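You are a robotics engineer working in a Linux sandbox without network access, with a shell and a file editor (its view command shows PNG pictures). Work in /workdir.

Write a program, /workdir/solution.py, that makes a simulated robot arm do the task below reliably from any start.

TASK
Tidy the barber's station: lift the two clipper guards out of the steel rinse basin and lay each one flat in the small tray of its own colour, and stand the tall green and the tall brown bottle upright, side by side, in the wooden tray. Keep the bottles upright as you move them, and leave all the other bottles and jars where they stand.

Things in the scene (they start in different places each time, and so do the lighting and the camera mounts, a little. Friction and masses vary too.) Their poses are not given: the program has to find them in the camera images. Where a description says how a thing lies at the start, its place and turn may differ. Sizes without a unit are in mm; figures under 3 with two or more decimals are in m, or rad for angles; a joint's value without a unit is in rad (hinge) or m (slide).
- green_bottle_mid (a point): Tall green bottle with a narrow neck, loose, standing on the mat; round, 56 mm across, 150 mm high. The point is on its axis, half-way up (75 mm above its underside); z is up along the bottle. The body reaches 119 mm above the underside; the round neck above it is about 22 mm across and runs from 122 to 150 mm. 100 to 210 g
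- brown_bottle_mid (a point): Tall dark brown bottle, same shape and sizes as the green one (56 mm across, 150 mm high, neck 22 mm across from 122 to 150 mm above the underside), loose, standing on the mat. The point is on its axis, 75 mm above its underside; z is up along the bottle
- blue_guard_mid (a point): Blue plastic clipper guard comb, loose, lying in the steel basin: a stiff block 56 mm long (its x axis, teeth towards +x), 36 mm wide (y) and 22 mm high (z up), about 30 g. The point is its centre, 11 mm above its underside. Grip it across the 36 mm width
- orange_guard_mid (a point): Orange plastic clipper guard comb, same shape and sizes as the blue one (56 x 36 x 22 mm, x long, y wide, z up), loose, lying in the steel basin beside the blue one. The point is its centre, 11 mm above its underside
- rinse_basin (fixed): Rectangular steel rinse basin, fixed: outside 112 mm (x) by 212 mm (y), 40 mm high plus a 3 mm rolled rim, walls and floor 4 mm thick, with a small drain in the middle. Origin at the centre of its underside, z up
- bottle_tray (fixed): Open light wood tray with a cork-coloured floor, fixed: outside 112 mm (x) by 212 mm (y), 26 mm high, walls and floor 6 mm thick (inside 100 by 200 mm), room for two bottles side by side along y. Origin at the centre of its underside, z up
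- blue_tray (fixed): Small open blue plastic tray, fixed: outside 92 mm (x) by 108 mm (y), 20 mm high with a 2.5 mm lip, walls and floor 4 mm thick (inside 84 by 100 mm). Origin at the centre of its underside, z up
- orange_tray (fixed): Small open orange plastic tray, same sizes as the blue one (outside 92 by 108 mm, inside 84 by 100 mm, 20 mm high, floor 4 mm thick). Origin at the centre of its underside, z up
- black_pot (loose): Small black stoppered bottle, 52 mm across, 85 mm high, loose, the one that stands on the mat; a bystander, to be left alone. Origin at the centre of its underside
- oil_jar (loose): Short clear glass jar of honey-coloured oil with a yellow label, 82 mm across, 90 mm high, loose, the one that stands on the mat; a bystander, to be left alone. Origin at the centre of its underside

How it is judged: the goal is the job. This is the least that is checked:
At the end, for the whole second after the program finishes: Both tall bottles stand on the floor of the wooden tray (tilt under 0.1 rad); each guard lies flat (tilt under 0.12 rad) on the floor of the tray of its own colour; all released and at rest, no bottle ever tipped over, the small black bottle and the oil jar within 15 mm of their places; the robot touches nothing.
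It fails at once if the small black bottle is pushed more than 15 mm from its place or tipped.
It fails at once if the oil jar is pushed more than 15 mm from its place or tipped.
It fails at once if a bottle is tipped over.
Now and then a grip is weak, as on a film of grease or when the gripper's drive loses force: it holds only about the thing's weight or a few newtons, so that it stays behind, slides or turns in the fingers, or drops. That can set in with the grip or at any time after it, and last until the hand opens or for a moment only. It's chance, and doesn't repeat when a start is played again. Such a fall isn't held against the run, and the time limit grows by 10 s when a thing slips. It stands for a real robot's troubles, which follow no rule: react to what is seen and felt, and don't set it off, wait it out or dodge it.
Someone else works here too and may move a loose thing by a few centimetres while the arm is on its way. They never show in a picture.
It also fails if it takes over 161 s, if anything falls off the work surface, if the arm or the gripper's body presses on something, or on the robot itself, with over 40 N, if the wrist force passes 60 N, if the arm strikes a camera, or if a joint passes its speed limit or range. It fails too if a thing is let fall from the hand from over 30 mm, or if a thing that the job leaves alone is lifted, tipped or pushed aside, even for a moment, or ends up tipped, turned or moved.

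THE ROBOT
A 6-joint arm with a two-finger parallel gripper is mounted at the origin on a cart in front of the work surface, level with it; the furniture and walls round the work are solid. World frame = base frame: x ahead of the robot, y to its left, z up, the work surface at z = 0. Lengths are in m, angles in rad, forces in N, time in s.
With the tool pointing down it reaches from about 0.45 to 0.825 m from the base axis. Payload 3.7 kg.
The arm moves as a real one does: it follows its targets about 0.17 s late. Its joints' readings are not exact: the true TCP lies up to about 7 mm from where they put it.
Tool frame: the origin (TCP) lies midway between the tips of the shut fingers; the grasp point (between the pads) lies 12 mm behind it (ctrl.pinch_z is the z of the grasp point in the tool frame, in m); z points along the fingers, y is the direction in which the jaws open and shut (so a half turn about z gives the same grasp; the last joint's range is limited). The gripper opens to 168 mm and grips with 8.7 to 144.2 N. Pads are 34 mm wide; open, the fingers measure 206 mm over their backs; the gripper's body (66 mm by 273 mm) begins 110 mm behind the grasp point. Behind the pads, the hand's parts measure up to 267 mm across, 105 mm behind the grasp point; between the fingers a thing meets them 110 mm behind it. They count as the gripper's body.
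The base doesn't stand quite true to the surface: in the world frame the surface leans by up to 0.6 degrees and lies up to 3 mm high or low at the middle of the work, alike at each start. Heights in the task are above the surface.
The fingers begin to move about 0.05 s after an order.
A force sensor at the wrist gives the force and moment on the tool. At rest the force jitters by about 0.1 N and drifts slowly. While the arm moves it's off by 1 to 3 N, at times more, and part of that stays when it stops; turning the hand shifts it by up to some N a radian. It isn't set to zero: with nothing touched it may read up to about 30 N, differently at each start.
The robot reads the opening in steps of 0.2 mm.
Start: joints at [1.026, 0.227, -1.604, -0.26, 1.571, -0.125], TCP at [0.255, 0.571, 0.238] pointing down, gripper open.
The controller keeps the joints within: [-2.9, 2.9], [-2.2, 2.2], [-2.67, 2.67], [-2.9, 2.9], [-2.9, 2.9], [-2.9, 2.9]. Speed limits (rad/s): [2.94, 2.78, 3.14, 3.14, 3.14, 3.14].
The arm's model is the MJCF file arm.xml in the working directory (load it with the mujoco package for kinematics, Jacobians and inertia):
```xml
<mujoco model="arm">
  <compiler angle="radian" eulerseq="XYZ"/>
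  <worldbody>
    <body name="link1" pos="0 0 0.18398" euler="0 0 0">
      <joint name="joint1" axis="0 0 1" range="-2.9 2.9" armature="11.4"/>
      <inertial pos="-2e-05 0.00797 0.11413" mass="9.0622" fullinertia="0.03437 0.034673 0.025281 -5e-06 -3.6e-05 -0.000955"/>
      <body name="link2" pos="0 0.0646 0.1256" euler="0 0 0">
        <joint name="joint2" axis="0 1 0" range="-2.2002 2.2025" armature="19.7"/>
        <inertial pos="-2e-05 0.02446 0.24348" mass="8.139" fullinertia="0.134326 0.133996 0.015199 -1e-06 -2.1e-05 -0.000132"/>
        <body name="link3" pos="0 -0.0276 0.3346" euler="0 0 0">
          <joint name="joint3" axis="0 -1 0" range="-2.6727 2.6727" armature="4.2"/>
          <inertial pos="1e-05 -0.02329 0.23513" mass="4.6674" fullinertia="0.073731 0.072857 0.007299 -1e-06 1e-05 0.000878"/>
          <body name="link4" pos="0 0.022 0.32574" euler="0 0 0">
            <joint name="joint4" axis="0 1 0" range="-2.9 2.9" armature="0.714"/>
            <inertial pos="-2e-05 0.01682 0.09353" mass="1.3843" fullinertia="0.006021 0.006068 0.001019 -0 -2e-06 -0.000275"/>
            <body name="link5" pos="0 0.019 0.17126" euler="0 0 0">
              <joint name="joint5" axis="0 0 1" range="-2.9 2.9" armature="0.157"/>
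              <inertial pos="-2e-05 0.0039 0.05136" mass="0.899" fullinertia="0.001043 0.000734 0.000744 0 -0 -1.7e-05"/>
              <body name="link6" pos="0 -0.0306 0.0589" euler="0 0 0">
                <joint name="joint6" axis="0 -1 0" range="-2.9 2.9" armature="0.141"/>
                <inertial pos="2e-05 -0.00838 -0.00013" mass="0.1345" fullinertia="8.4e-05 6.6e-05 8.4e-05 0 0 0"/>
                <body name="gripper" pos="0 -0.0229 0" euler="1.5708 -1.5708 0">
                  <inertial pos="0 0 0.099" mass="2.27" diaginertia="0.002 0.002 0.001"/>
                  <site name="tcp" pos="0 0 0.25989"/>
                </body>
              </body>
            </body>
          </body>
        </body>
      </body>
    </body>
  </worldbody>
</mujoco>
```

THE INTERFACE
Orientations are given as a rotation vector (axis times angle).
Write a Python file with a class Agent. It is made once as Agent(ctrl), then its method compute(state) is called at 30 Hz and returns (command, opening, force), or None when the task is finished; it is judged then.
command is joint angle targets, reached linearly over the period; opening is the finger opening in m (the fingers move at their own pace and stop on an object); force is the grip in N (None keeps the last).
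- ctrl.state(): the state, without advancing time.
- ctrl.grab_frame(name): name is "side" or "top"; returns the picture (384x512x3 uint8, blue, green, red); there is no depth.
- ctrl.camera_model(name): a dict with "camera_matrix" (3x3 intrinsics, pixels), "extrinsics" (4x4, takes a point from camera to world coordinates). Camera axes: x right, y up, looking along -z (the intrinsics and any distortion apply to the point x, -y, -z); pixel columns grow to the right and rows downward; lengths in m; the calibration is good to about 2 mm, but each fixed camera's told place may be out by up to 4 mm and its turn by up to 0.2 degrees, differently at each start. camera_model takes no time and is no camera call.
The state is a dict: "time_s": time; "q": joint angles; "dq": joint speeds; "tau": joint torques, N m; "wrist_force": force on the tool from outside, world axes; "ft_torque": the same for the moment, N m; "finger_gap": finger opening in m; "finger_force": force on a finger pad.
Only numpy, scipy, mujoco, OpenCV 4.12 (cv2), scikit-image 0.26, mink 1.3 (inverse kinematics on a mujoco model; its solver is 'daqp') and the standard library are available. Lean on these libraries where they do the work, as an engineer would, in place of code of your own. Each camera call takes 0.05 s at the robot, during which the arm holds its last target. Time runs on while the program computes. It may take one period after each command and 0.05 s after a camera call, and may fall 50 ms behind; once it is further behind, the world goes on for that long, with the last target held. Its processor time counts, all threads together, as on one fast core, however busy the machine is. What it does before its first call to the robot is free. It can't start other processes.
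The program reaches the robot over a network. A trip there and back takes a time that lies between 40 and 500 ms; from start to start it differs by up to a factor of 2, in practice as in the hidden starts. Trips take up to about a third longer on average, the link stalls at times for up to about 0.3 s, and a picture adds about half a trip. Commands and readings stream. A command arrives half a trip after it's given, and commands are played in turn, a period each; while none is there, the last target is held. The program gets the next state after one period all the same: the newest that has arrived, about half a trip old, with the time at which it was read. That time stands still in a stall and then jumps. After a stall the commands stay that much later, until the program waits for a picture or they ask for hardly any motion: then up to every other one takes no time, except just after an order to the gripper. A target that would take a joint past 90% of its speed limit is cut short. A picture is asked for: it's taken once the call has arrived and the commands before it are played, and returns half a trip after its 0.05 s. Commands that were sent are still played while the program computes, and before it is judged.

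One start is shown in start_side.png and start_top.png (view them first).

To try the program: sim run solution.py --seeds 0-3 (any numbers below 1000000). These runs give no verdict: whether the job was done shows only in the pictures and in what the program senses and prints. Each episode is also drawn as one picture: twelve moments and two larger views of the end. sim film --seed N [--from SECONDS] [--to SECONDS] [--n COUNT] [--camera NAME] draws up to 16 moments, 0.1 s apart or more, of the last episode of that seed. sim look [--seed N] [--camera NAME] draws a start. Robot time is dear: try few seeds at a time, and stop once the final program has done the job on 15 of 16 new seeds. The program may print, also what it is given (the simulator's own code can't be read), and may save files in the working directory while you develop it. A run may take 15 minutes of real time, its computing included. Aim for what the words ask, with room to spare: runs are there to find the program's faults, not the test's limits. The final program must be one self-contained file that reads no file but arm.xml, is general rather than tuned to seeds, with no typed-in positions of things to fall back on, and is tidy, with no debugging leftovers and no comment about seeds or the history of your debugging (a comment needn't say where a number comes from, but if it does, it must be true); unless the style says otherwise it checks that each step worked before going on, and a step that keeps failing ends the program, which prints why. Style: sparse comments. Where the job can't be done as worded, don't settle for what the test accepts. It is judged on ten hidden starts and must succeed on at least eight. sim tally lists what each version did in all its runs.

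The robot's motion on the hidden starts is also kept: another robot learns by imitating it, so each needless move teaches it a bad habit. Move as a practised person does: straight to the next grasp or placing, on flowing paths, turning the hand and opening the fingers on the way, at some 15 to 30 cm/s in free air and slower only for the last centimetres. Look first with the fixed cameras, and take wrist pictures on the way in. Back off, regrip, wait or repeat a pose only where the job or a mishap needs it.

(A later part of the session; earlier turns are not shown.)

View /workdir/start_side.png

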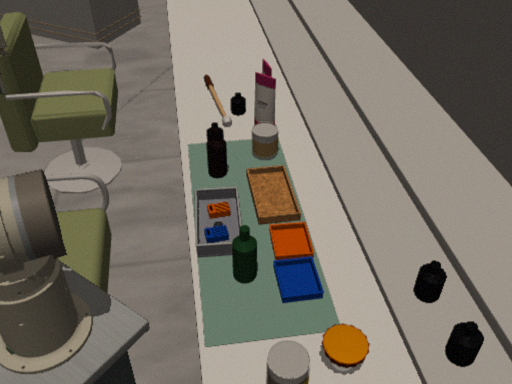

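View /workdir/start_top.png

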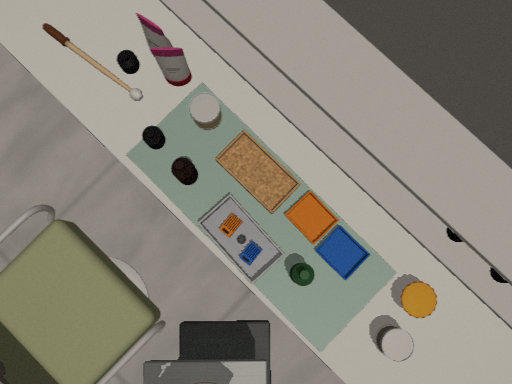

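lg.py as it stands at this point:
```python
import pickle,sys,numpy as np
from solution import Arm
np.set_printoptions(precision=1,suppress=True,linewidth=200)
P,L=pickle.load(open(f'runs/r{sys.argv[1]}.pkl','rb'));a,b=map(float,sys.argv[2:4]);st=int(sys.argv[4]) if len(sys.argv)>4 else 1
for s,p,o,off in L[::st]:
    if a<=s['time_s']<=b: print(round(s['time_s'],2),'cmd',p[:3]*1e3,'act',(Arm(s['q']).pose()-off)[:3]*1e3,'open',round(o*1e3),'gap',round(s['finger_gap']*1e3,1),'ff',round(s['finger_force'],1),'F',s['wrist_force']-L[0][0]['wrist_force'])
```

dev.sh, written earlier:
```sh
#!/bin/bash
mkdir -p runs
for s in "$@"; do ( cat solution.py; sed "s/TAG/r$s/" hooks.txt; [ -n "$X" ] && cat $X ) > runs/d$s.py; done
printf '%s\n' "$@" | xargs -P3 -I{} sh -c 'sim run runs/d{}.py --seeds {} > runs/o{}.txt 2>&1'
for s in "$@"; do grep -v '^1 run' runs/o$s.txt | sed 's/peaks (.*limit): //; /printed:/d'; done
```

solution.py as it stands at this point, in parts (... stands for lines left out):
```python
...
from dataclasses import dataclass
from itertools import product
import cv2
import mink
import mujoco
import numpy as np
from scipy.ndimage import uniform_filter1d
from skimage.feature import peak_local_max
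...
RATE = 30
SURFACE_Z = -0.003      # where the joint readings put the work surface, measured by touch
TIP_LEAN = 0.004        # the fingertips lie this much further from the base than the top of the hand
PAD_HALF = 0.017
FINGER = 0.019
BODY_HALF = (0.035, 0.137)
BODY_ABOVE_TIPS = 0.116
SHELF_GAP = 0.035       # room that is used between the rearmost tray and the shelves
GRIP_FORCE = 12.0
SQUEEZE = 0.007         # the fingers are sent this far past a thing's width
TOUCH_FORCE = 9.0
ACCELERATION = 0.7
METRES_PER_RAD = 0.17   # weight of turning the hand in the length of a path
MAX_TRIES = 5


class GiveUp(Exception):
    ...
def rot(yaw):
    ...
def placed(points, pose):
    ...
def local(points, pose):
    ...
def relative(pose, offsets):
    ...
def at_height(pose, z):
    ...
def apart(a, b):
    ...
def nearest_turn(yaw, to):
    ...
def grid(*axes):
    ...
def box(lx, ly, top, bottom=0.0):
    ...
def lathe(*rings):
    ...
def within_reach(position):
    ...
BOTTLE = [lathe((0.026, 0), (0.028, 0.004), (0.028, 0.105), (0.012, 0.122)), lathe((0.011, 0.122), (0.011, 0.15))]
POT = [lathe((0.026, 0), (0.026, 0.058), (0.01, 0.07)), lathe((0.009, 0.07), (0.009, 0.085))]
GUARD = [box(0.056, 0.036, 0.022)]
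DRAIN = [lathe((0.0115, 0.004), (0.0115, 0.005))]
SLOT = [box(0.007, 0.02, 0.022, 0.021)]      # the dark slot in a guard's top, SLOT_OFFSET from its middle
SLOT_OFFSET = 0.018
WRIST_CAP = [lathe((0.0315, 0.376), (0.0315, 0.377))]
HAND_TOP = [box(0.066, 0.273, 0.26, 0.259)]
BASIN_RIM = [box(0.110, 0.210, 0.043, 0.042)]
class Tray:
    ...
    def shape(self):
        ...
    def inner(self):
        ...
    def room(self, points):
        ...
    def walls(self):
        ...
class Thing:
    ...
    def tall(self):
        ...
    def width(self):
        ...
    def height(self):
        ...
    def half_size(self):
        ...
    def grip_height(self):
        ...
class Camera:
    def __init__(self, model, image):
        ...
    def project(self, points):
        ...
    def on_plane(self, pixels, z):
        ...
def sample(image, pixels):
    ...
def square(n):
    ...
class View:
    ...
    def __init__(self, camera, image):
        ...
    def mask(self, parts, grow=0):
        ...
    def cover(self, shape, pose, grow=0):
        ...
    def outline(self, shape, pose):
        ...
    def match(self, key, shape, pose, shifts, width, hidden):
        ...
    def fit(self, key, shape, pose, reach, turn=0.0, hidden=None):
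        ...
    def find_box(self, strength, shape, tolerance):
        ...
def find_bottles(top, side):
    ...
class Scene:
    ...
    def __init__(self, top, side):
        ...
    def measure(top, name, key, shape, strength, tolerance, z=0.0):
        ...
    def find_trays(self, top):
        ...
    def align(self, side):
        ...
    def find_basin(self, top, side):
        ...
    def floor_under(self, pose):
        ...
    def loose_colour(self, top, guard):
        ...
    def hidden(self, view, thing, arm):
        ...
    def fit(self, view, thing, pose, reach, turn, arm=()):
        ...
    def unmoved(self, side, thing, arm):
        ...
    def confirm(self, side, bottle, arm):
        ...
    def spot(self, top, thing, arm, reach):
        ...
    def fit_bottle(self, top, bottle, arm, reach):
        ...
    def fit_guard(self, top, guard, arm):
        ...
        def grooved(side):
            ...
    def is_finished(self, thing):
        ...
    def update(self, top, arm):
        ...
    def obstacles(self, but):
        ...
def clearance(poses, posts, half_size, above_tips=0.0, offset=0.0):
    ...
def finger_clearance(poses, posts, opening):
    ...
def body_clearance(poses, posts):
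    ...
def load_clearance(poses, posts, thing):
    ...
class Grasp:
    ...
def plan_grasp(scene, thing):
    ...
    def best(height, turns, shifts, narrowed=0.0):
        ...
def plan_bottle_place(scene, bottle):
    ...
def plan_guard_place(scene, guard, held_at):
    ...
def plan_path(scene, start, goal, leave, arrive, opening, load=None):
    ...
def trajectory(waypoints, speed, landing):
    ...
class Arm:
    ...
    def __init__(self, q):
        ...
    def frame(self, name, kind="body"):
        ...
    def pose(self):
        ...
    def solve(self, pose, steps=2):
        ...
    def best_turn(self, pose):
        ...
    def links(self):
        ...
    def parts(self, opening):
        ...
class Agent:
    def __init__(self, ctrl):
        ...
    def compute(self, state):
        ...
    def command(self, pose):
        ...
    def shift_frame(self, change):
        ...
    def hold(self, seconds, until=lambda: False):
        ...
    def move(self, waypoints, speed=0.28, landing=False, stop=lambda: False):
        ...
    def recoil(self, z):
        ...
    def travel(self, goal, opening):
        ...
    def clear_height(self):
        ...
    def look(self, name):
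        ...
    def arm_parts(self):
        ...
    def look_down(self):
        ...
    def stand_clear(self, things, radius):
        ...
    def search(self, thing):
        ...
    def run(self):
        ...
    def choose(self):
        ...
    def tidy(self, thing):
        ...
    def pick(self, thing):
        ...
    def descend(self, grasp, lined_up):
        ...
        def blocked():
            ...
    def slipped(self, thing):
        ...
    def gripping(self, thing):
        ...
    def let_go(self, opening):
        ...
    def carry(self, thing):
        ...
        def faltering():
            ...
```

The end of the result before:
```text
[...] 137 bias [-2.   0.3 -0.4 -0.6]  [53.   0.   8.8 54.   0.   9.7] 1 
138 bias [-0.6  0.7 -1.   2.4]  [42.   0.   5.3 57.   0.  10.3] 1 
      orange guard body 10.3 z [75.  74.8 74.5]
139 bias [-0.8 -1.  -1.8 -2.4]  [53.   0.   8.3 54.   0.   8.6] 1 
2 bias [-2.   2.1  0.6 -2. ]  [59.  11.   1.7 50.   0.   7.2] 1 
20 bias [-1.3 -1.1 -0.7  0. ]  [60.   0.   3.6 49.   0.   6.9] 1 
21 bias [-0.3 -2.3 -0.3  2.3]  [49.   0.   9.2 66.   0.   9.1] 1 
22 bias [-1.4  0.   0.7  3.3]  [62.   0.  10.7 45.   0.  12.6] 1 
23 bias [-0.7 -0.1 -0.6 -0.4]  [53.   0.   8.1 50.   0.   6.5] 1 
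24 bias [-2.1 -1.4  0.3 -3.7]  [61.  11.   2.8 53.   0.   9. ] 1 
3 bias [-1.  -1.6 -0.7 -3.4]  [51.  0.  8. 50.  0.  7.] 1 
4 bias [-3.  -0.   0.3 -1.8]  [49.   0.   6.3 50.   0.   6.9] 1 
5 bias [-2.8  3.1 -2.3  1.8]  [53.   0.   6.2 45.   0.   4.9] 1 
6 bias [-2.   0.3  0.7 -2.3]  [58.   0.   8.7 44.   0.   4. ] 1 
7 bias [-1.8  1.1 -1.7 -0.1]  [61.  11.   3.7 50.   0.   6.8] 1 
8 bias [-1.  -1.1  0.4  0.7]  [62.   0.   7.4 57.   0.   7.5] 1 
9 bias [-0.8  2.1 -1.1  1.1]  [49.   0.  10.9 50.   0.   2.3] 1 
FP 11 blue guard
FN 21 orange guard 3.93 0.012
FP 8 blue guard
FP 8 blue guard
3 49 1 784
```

```bash
cd /workdir; python - <<'E'
h=open('hooks.txt').read()
h=h.replace("if r is None: s.dump()","if r is None or len(s.L)%45==0: s.dump()") if 0 else h
open('hooks.txt','w').write(h)
E
cat > x_wall.txt <<'E'
_d=Agent.descend
def descend(s,g,z):
    if g.narrowed:
        g.pose=relative(g.pose,grid([0],[-.004*np.sign(local(s.scene.basin.pose[:3],g.pose)[1])],[0],[0]))[0]; print('biased at',s.state['time_s'])
    return (yield from _d(s,g,z))
Agent.descend=descend
E
X=x_wall.txt ./dev.sh 117 9 | cut -c1-150
```

```text
seed 117: ran (83.19 s, 2.26 s of it while the program computed)
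  {'wrist_N': 23.3, 'joint_speed': 0.32}
    4.1 hand [ 1.9 -5.3] [] dar0.92/1.0 blu0.93/1.0 ora0.94/1.0 edg0.57/1.0 edg0.51/0.6
    WEAK 6.97 3.4 0.147
    The left bottle slipped
    8.3 hand [ 1.5 -5. ] [] dar0.92/1.0 blu0.93/1.0 ora0.94/1.0 edg0.57/1.0 edg0.51/0.6
    14.9 hand [-1.  -2.7] [('left b', 'done', [0.8, -2.1])] dar0.90/1.0 blu0.93/1.0 ora0.94/1.0 edg0.73/1.0 edg0.55/0.7
    grasp blue guard 0.057 0.011 wall [0.9]
    21.2 hand [-0.9 -3.5] [] edg0.69/1.0 edg0.74/0.7
    biased at 21.2333
    The fingers met something at the blue guard
    25.8 hand [-0.7 -2.8] [] ora0.94/1.0 edg0.62/1.0 edg0.70/0.7
    27.3 hand [-1.2 -3. ] [] edg0.68/1.0 edg0.68/0.7
    biased at 27.325
    WEAK 30.72 2.1 0.026
    The blue guard slipped
    31.9 hand [-0.9 -3.6] [] edg0.67/1.0 edg0.68/0.7
    biased at 31.95
    The fingers met something at the blue guard
    36.7 hand [-1.4 -2.2] [] ora0.94/1.0 edg0.67/1.0 edg0.62/0.7
    38.3 hand [-1.2 -3.2] [] edg0.68/1.0 edg0.70/0.7
    biased at 38.3167
    The fingers met something at the blue guard
    43.0 hand [-1.  -2.1] [] ora0.95/1.0 edg0.64/1.0 edg0.69/0.7
    44.6 hand [-1.1 -3.5] [] edg0.69/1.0 edg0.71/0.7
    biased at 44.6167
    grasp orange guard 0.061 0.011 wall [2.9]
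    52.3 hand [-1.  -3.9] [('blue g', 'done', [-0.7, -0.1])] dul0.72/1.0 edg0.68/1.0 edg0.65/0.6
    biased at 52.325
    The fingers met something at the orange guard
    57.2 hand [-1.  -4.7] [] dar0.91/1.0 dul0.74/1.0 edg0.51/1.0 edg0.55/0.6
    58.8 hand [-0.1 -4.8] [] dul0.73/1.0 edg0.68/1.0 edg0.64/0.6
    biased at 58.825
    The fingers met something at the orange guard
    63.5 hand [-0.8 -4.8] [] dar0.91/1.0 dul0.74/1.0 edg0.50/1.0 edg0.56/0.6
    65.1 hand [-0.1 -5.1] [] dul0.73/1.0 edg0.67/1.0 edg0.65/0.6
    biased at 65.1
    The fingers met something at the orange guard
    70.1 hand [ 0.2 -4.6] [] dar0.91/1.0 dul0.73/1.0 edg0.50/1.0 edg0.56/0.6
    71.7 hand [-0.2 -5.1] [] dul0.73/1.0 edg0.67/1.0 edg0.64/0.6
    biased at 71.7
    The fingers met something at the orange guard
    76.6 hand [ 0.4 -4.3] [('blue g', 'done', [0.2, 1.7])] dar0.91/1.0 dul0.70/1.0 edg0.50/1.0 edg0.56/0.6
    78.2 hand [-0.  -4.8] [] dul0.73/1.0 edg0.67/1.0 edg0.63/0.6
    biased at 78.1667
    The fingers met something at the orange guard
    Stopped at 81.6 s: the orange guard is not in place after 5 tries
seed 117 drawn, picture: /workdir/pics/film_82_117.png
seed 9: ran (46.43 s, 0.86 s of it while the program computed)
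  {'wrist_N': 24.26, 'joint_speed': 0.32}
    4.0 hand [ -2.6 -10.4] [] dar0.91/1.0 blu0.84/0.9 ora0.90/1.0 edg0.75/1.0 edg0.61/0.6
    10.6 hand [-6.9 -8.5] [('left b', 'done', [0.4, -0.4])] dar0.83/1.0 ora0.90/1.0 edg0.75/1.0 edg0.76/0.7
    grasp orange guard 0.057 0.011 wall [1.4]
    17.4 hand [ -5.7 -10. ] [('right ', 'done', [-1.5, 1.4])] dar0.90/0.9 dar0.81/0.9 edg0.77/1.0 edg0.72/0.7
    biased at 17.4333
    The fingers met something at the orange guard
    22.0 hand [-5.1 -9.4] [] dar0.90/0.9 dar0.82/0.9 blu0.84/1.0 edg0.79/1.0 edg0.79/0.6
    23.6 hand [ -5.6 -10.1] [] dar0.90/0.9 dar0.81/0.9 edg0.76/1.0 edg0.73/0.7
    biased at 23.5667
    The fingers met something at the orange guard
    28.1 hand [-5.  -9.7] [] dar0.90/0.9 dar0.82/0.9 blu0.84/1.0 edg0.78/1.0 edg0.78/0.6
    29.7 hand [-5.2 -9.9] [] dar0.90/0.9 dar0.82/0.9 edg0.76/1.0 edg0.72/0.7
    biased at 29.6583
    The fingers met something at the orange guard
    34.2 hand [-5.1 -9.1] [] dar0.90/0.9 dar0.82/0.9 blu0.84/1.0 edg0.78/1.0 edg0.78/0.6
    35.7 hand [ -5.7 -10. ] [] dar0.90/0.9 dar0.82/0.9 edg0.76/1.0 edg0.72/0.7
    biased at 35.7083
    The fingers met something at the orange guard
    40.1 hand [-4.8 -9.3] [] dar0.90/0.9 dar0.82/0.9 blu0.84/1.0 edg0.79/1.0 edg0.78/0.6
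    41.7 hand [ -5. -10.] [] dar0.90/0.9 dar0.81/0.9 edg0.76/1.0 edg0.72/0.7
    biased at 41.6917
    The fingers met something at the orange guard
    Stopped at 44.9 s: the orange guard is not in place after 5 tries
seed 9 drawn, picture: /workdir/pics/film_83_9.png
```

```bash
cd /workdir; python lg.py 9 18.9 20.6 2; echo; python lg.py 117 29.2 31.3 2
```

```text
18.92 cmd [568.3 -90.1  48.6] act [568.8 -93.4 103.7] open 46 gap 45.9 ff 0.0 F [-0.3  1.1  1.4]
18.98 cmd [568.3 -90.1  43.8] act [568.7 -92.5  94.6] open 46 gap 45.9 ff 0.0 F [-0.5 -0.1  0.7]
19.06 cmd [568.3 -90.1  39.8] act [568.4 -91.5  83.1] open 46 gap 45.9 ff 0.0 F [ 0.5 -1.3  0.3]
19.13 cmd [568.3 -90.1  36.6] act [568.  -90.8  71.6] open 46 gap 45.9 ff 0.0 F [-0.8 -0.2 -0.7]
19.18 cmd [568.3 -90.1  34.1] act [567.7 -90.6  65.7] open 46 gap 45.9 ff 0.0 F [-2.5 -2.  -0.8]
19.23 cmd [568.3 -90.1  32.7] act [567.4 -90.4  58.3] open 46 gap 45.9 ff 0.0 F [-1.4 -1.1 -0.8]
19.32 cmd [568.3 -90.1  32. ] act [567.2 -90.3  49.1] open 46 gap 45.9 ff 0.0 F [-0.2  0.4 -0.3]
19.38 cmd [568.3 -90.1  32. ] act [567.3 -90.3  44.7] open 46 gap 45.9 ff 0.0 F [-0.5 -0.9 -0.5]
19.46 cmd [568.3 -90.1  31.7] act [567.6 -90.3  40.4] open 57 gap 45.9 ff 0.0 F [-0.4  0.4 -0.4]
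19.52 cmd [568.3 -90.1  30. ] act [568.  -90.3  37.5] open 57 gap 45.9 ff 0.0 F [-0.  -0.2 -0.6]
19.6 cmd [568.3 -90.1  26.1] act [568.1 -90.2  34.9] open 57 gap 45.9 ff 0.0 F [-0.8 -0.5 -0.5]
19.66 cmd [568.3 -90.1  21.8] act [568.1 -90.2  33.6] open 57 gap 45.9 ff 0.0 F [-0.4 -0.4 -0.3]
19.73 cmd [568.3 -90.1  18.2] act [568.2 -90.2  32.8] open 57 gap 45.9 ff 0.0 F [-0.5 -0.1 -0.3]
19.8 cmd [568.3 -90.1  15.3] act [568.5 -90.2  32.6] open 57 gap 51.3 ff 0.0 F [-0.4 -0.1  0.1]
19.87 cmd [568.3 -90.1  13.3] act [568.4 -91.1  32.3] open 57 gap 55.6 ff 5.0 F [-11.2  -3.7   8.6]
19.91 cmd [568.3 -90.1  29.3] act [568.5 -91.7  31.7] open 57 gap 56.4 ff 6.6 F [-13.8  -6.1  11.5]
19.98 cmd [568.3 -90.1  37.6] act [569.  -92.5  29.7] open 57 gap 56.7 ff 7.6 F [-13.9  -7.9  14.9]
20.04 cmd [568.3 -90.1  39.3] act [569.4 -93.   26.4] open 57 gap 56.7 ff 7.7 F [-10.9 -10.1  15. ]
20.12 cmd [568.3 -90.1  43.8] act [569.3 -93.1  22.2] open 57 gap 56.7 ff 7.4 F [ -9.3 -10.9  13.7]
20.19 cmd [568.3 -90.1  51.5] act [569.  -93.1  18.5] open 57 gap 56.9 ff 6.0 F [ -5.5 -10.7  10.7]
20.23 cmd [568.3 -90.1  62.4] act [567.9 -92.4  17. ] open 57 gap 56.9 ff 2.6 F [ 0.1 -7.3  0.1]
20.29 cmd [568.3 -90.1  76.1] act [565.3 -90.3  17.9] open 57 gap 56.9 ff 0.3 F [-1.1 -0.3 -5.4]
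20.4 cmd [568.3 -90.1  89.7] act [566.3 -90.3  31.6] open 57 gap 56.9 ff 2.7 F [-5.  -2.7 -3.2]
20.47 cmd [568.3 -90.1 100.4] act [567.6 -91.   38.6] open 57 gap 56.9 ff 2.7 F [-3.1 -4.2 -2.7]
20.51 cmd [568.3 -90.1 107.9] act [568.3 -90.9  41.8] open 57 gap 56.9 ff 0.0 F [ 0.7 -1.1  0.6]
20.59 cmd [568.3 -90.1 112.1] act [568.1 -90.   47.3] open 57 gap 56.9 ff 0.0 F [-0.2  0.7 -1.8]

29.23 cmd [ 621.1 -182.6   32. ] act [ 620.4 -181.9   50.5] open 47 gap 47.1 ff 0.0 F [-1.6 -0.4 -0.2]
29.32 cmd [ 621.1 -182.6   32. ] act [ 620.7 -182.1   43.8] open 47 gap 47.1 ff 0.0 F [-0.5 -0.3 -0.4]
29.38 cmd [ 621.1 -182.6   31.2] act [ 620.9 -182.3   40.7] open 58 gap 47.1 ff 0.0 F [-1.3 -0.2 -0.2]
29.44 cmd [ 621.1 -182.6   28.3] act [ 621.1 -182.4   37.8] open 58 gap 47.1 ff 0.0 F [-0.7  0.3  0.5]
29.52 cmd [ 621.1 -182.6   23.9] act [ 621.1 -182.5   35.1] open 58 gap 47.1 ff 0.0 F [-1.  -0.3  0.1]
29.58 cmd [ 621.1 -182.6   19.9] act [ 621.1 -182.5   33.5] open 58 gap 47.1 ff 0.0 F [-1.   0.1 -0.3]
29.65 cmd [ 621.1 -182.6   16.7] act [ 621.1 -182.6   32.7] open 58 gap 48.8 ff 0.0 F [-0.8 -0.3 -0.5]
29.68 cmd [ 621.1 -182.6   14.1] act [ 621.2 -182.6   32.5] open 58 gap 52.3 ff 0.0 F [-0.9  0.2 -0. ]
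29.74 cmd [ 621.1 -182.6   12.6] act [ 621.5 -182.8   32.4] open 58 gap 56.4 ff 0.0 F [-1.4  0.5  0.6]
29.81 cmd [ 621.1 -182.6   12. ] act [ 622.2 -182.8   31.4] open 58 gap 57.5 ff 0.8 F [0.1 1.2 2.2]
29.91 cmd [ 621.1 -182.6   12. ] act [ 622.6 -182.8   26.9] open 58 gap 57.9 ff 1.9 F [1.7 2.1 4.6]
29.98 cmd [ 621.1 -182.6   12. ] act [ 622.4 -182.4   22.6] open 58 gap 57.9 ff 3.1 F [3.7 3.4 6.3]
30.01 cmd [ 621.1 -182.6   12. ] act [ 622.3 -182.3   20.5] open 29 gap 57.9 ff 3.4 F [4.1 3.8 6.5]
30.09 cmd [ 621.1 -182.6   12. ] act [ 622.2 -182.    16.3] open 29 gap 57.9 ff 4.0 F [4.2 4.9 7.9]
30.18 cmd [ 621.1 -182.6   12. ] act [ 622.1 -181.8   13.6] open 29 gap 57.9 ff 4.2 F [4.6 5.9 7.5]
30.25 cmd [ 621.1 -182.6   12. ] act [ 622.2 -181.8   12.7] open 29 gap 57.9 ff 4.0 F [4.4 5.9 7.1]
30.31 cmd [ 621.1 -182.6   12. ] act [ 622.1 -181.9   12.3] open 29 gap 57.3 ff 0.9 F [1.6 2.2 2.9]
30.36 cmd [ 621.1 -182.6   12. ] act [ 621.3 -182.4   11.7] open 29 gap 52.7 ff 0.0 F [-1.3 -1.   0.1]
30.4 cmd [ 621.1 -182.6   12. ] act [ 620.8 -182.4   11.3] open 29 gap 47.1 ff 0.0 F [-1.1 -0.2 -0.1]
30.47 cmd [ 621.1 -182.6   12. ] act [ 620.6 -182.4   11.2] open 29 gap 37.2 ff 0.0 F [-1.  -0.4  0. ]
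30.56 cmd [ 621.1 -182.6   12.9] act [ 620.6 -182.4   11.2] open 29 gap 35.9 ff 12.0 F [-0.9 -0.   0.3]
30.62 cmd [ 621.1 -182.6   15.9] act [ 620.6 -182.4   11.2] open 29 gap 35.9 ff 12.0 F [-1.1 -0.2  0.5]
30.68 cmd [ 621.1 -182.6   22. ] act [ 620.6 -182.4   11.2] open 29 gap 35.9 ff 5.1 F [-1.  -0.1  0.3]
30.77 cmd [ 621.1 -182.6   31.3] act [ 620.6 -182.4   11.2] open 29 gap 35.9 ff 1.6 F [-1.  -0.1  0.3]
30.82 cmd [ 621.1 -182.6   43. ] act [ 620.6 -182.4   11.2] open 29 gap 35.9 ff 1.6 F [-0.9 -0.   0.2]
30.91 cmd [ 620.7 -182.9   53.5] act [ 620.5 -182.4   11.3] open 29 gap 35.9 ff 1.6 F [-0.8  0.1 -0.3]
30.98 cmd [ 618.7 -185.2   61.2] act [ 620.3 -182.3   11.9] open 29 gap 35.9 ff 1.6 F [-1.   0.3 -0.8]
31.05 cmd [ 614.1 -190.3   66.8] act [ 619.7 -182.    13.6] open 29 gap 35.9 ff 1.6 F [-0.9 -0.1 -1.6]
31.11 cmd [ 606.7 -198.5   70.3] act [ 619.2 -181.8   17.2] open 29 gap 35.9 ff 1.6 F [-1.   0.4 -2. ]
31.18 cmd [ 596.9 -209.3   71.6] act [ 619.3 -181.9   24.6] open 29 gap 35.9 ff 0.8 F [-1.4 -0.8 -2.4]
31.22 cmd [ 596.9 -209.3   87.6] act [ 619.7 -182.    31. ] open 42 gap 32.0 ff 0.0 F [-1.3  0.6 -1.7]
31.28 cmd [ 596.9 -209.3   95.6] act [ 620.6 -182.5   42.7] open 42 gap 29.7 ff 0.0 F [-1.7 -1.1  0.3]
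```

```bash
cd /workdir; sed -i 's/^TOUCH_FORCE = 9.0/TOUCH_FORCE = 25.0      # above the friction of a finger sliding down a wall/' solution.py
cat > x_drop.txt <<'E'
_c=Agent.carry;DONE=set()
def carry(s,t):
    if t.name in DONE or t.name=='left bottle': return (yield from _c(s,t))
    DONE.add(t.name);sc=s.scene;k=len(DONE)+MODE
    near=min(sc.small.values(),key=lambda r:r.pose[1])
    if t.tall: g=relative(s.pose,grid([-.01],[.025],[.012],[0]))[0];o=.05;z=.18
    else:
        other=[r for r in sc.small.values() if r is not t.home][0];o=.044;z=.09
        if k%4==0: g=relative(t.home.pose,grid([-.04],[0],[.033],[.15]))[0]
        if k%4==1: g=relative(near.pose,grid([-.11],[0],[.025],[.5]))[0]
        if k%4==2: g=relative(t.home.pose,grid([0],[-.04 if t.home is near else .04],[.035],[.1]))[0]
        if k%4==3: g=relative(other.pose,grid([0.],[0.],[.028],[-.3]))[0]
    yield from s.move(plan_path(sc,s.pose,g,z,z,t.width,t),.25,True); yield from s.hold(.2)
    s.opening=o; yield from s.hold(.4); print('DROPPED',t.name,k%4)
    t.pose,t.state=at_height(g,0)+[.01,.015,0,0],'lost'; yield from s.recoil(z)
Agent.carry=carry
E
(echo MODE=0; cat x_drop.txt) > x0.txt; (echo MODE=2; cat x_drop.txt) > x2.txt
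X=x0.txt ./dev.sh 103 | cut -c1-170; X=x2.txt ./dev.sh 104 | cut -c1-170
```

```text
seed 103: ran (34.98 s, 0.38 s of it while the program computed)
  {'wrist_N': 5.31, 'joint_speed': 0.31}
    3.7 hand [ 4.3 -9.1] [] dar0.91/1.0 ora0.89/1.0 edg0.84/1.0 edg0.54/0.6
    10.1 hand [ 0.4 -7.4] [('left b', 'done', [-0.4, -0.4])] dar0.86/1.0 blu0.89/1.0 edg0.78/1.0 edg0.55/0.7
    DROPPED right bottle 1
    16.2 hand [ 3.2 -8. ] [] dar0.84/0.9 edg0.77/1.0 edg0.76/0.7
    17.9 hand [ 2.4 -7. ] [] dar0.86/1.0 blu0.89/1.0 edg0.74/1.0 edg0.60/0.7
    grasp blue guard 0.059 0.011 wall [1.8]
    24.4 hand [  2.3 -10. ] [('right ', 'done', [-2.4, 1.1])] dar0.90/0.9 dar0.85/0.9 edg0.75/1.0 edg0.67/0.7
    DROPPED blue guard 2
    31.7 hand [ 1.5 -8.9] [] dar0.91/0.9 dar0.85/0.9 edg0.77/1.0 edg0.65/0.7
    33.2 hand [ 3.  -8.6] [] dar0.90/0.9 dar0.85/0.9 ora0.87/1.0 edg0.80/1.0 edg0.83/0.6
    Stopped at 33.2 s: cannot find the blue guard lying flat
seed 103 drawn, picture: /workdir/pics/film_84_103.png
seed 104: ran (63.68 s, 1.09 s of it while the program computed)
  {'wrist_N': 13.33, 'joint_speed': 0.33}
    3.7 hand [ 2.6 -2.3] [] dar0.91/1.0 blu0.89/1.0 edg0.78/1.0 edg0.64/0.6
    WEAK 6.02 4.0 0.153
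    The left bottle slipped
    7.2 hand [ 1.4 -2.1] [] dar0.91/1.0 blu0.89/1.0 edg0.79/1.0 edg0.65/0.6
    13.4 hand [-1.3 -1.1] [('left b', 'done', [0.7, -2.7])] dar0.86/1.0 ora0.92/1.0 edg0.77/1.0 edg0.69/0.7
    DROPPED right bottle 3
    19.6 hand [ 0.7 -0.3] [] dar0.86/1.0 edg0.71/1.0 edg0.67/0.6
    21.2 hand [-2.2 -0.9] [] dar0.86/1.0 ora0.93/1.0 edg0.74/1.0 edg0.61/0.7
    grasp orange guard 0.061 0.011 wall [3.4]
    27.6 hand [-0.6 -2.7] [('right ', 'done', [-2.7, 2.1])] dar0.91/0.9 dar0.85/0.9 edg0.72/1.0 edg0.64/0.7
    DROPPED orange guard 0
    35.1 hand [-1.  -1.4] [] dar0.91/0.9 dar0.85/0.9 edg0.71/1.0 edg0.49/0.7
    36.7 hand [-1.  -1.3] [] dar0.85/0.9 edg0.83/1.0 edg0.71/0.7
    The orange guard has moved
    38.7 hand [-1.7 -0.9] [] dar0.90/0.9 dar0.85/0.9 edg0.69/1.0 edg0.52/0.7
    40.2 hand [-1.4 -1.2] [] dar0.85/0.9 edg0.82/1.0 edg0.70/0.7
    grasp blue guard 0.059 0.011 wall [2.4]
    45.5 hand [-2.4 -0.7] [('orange', 'done', [-10.7, -1.9])] dar0.91/0.9 dar0.85/0.9 dul0.86/1.0 edg0.66/1.0 edg0.53/0.7
    DROPPED blue guard 1
    53.5 hand [ 0.4 -0.8] [('orange', 'done', [0.1, -4.5])] dar0.91/0.9 dar0.85/0.9 dul0.84/1.0 edg0.72/1.0 edg0.46/0.7
    55.5 hand [-2.4  0. ] [('orange', 'done', [-1.3, 3.6])] dar0.91/0.9 dar0.85/0.9 dul0.88/1.0 edg0.73/1.0 edg0.66/0.6
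    61.9 hand [-2.6 -0.2] [('blue g', 'done', [-1.7, -2.2])] dar0.91/0.9 dar0.85/0.9 dul0.86/1.0 dul0.85/1.0 edg0.63/1.0 edg0.47/0.7
    Done at 61.9 s
seed 104 drawn, picture: /workdir/pics/film_85_104.png
```

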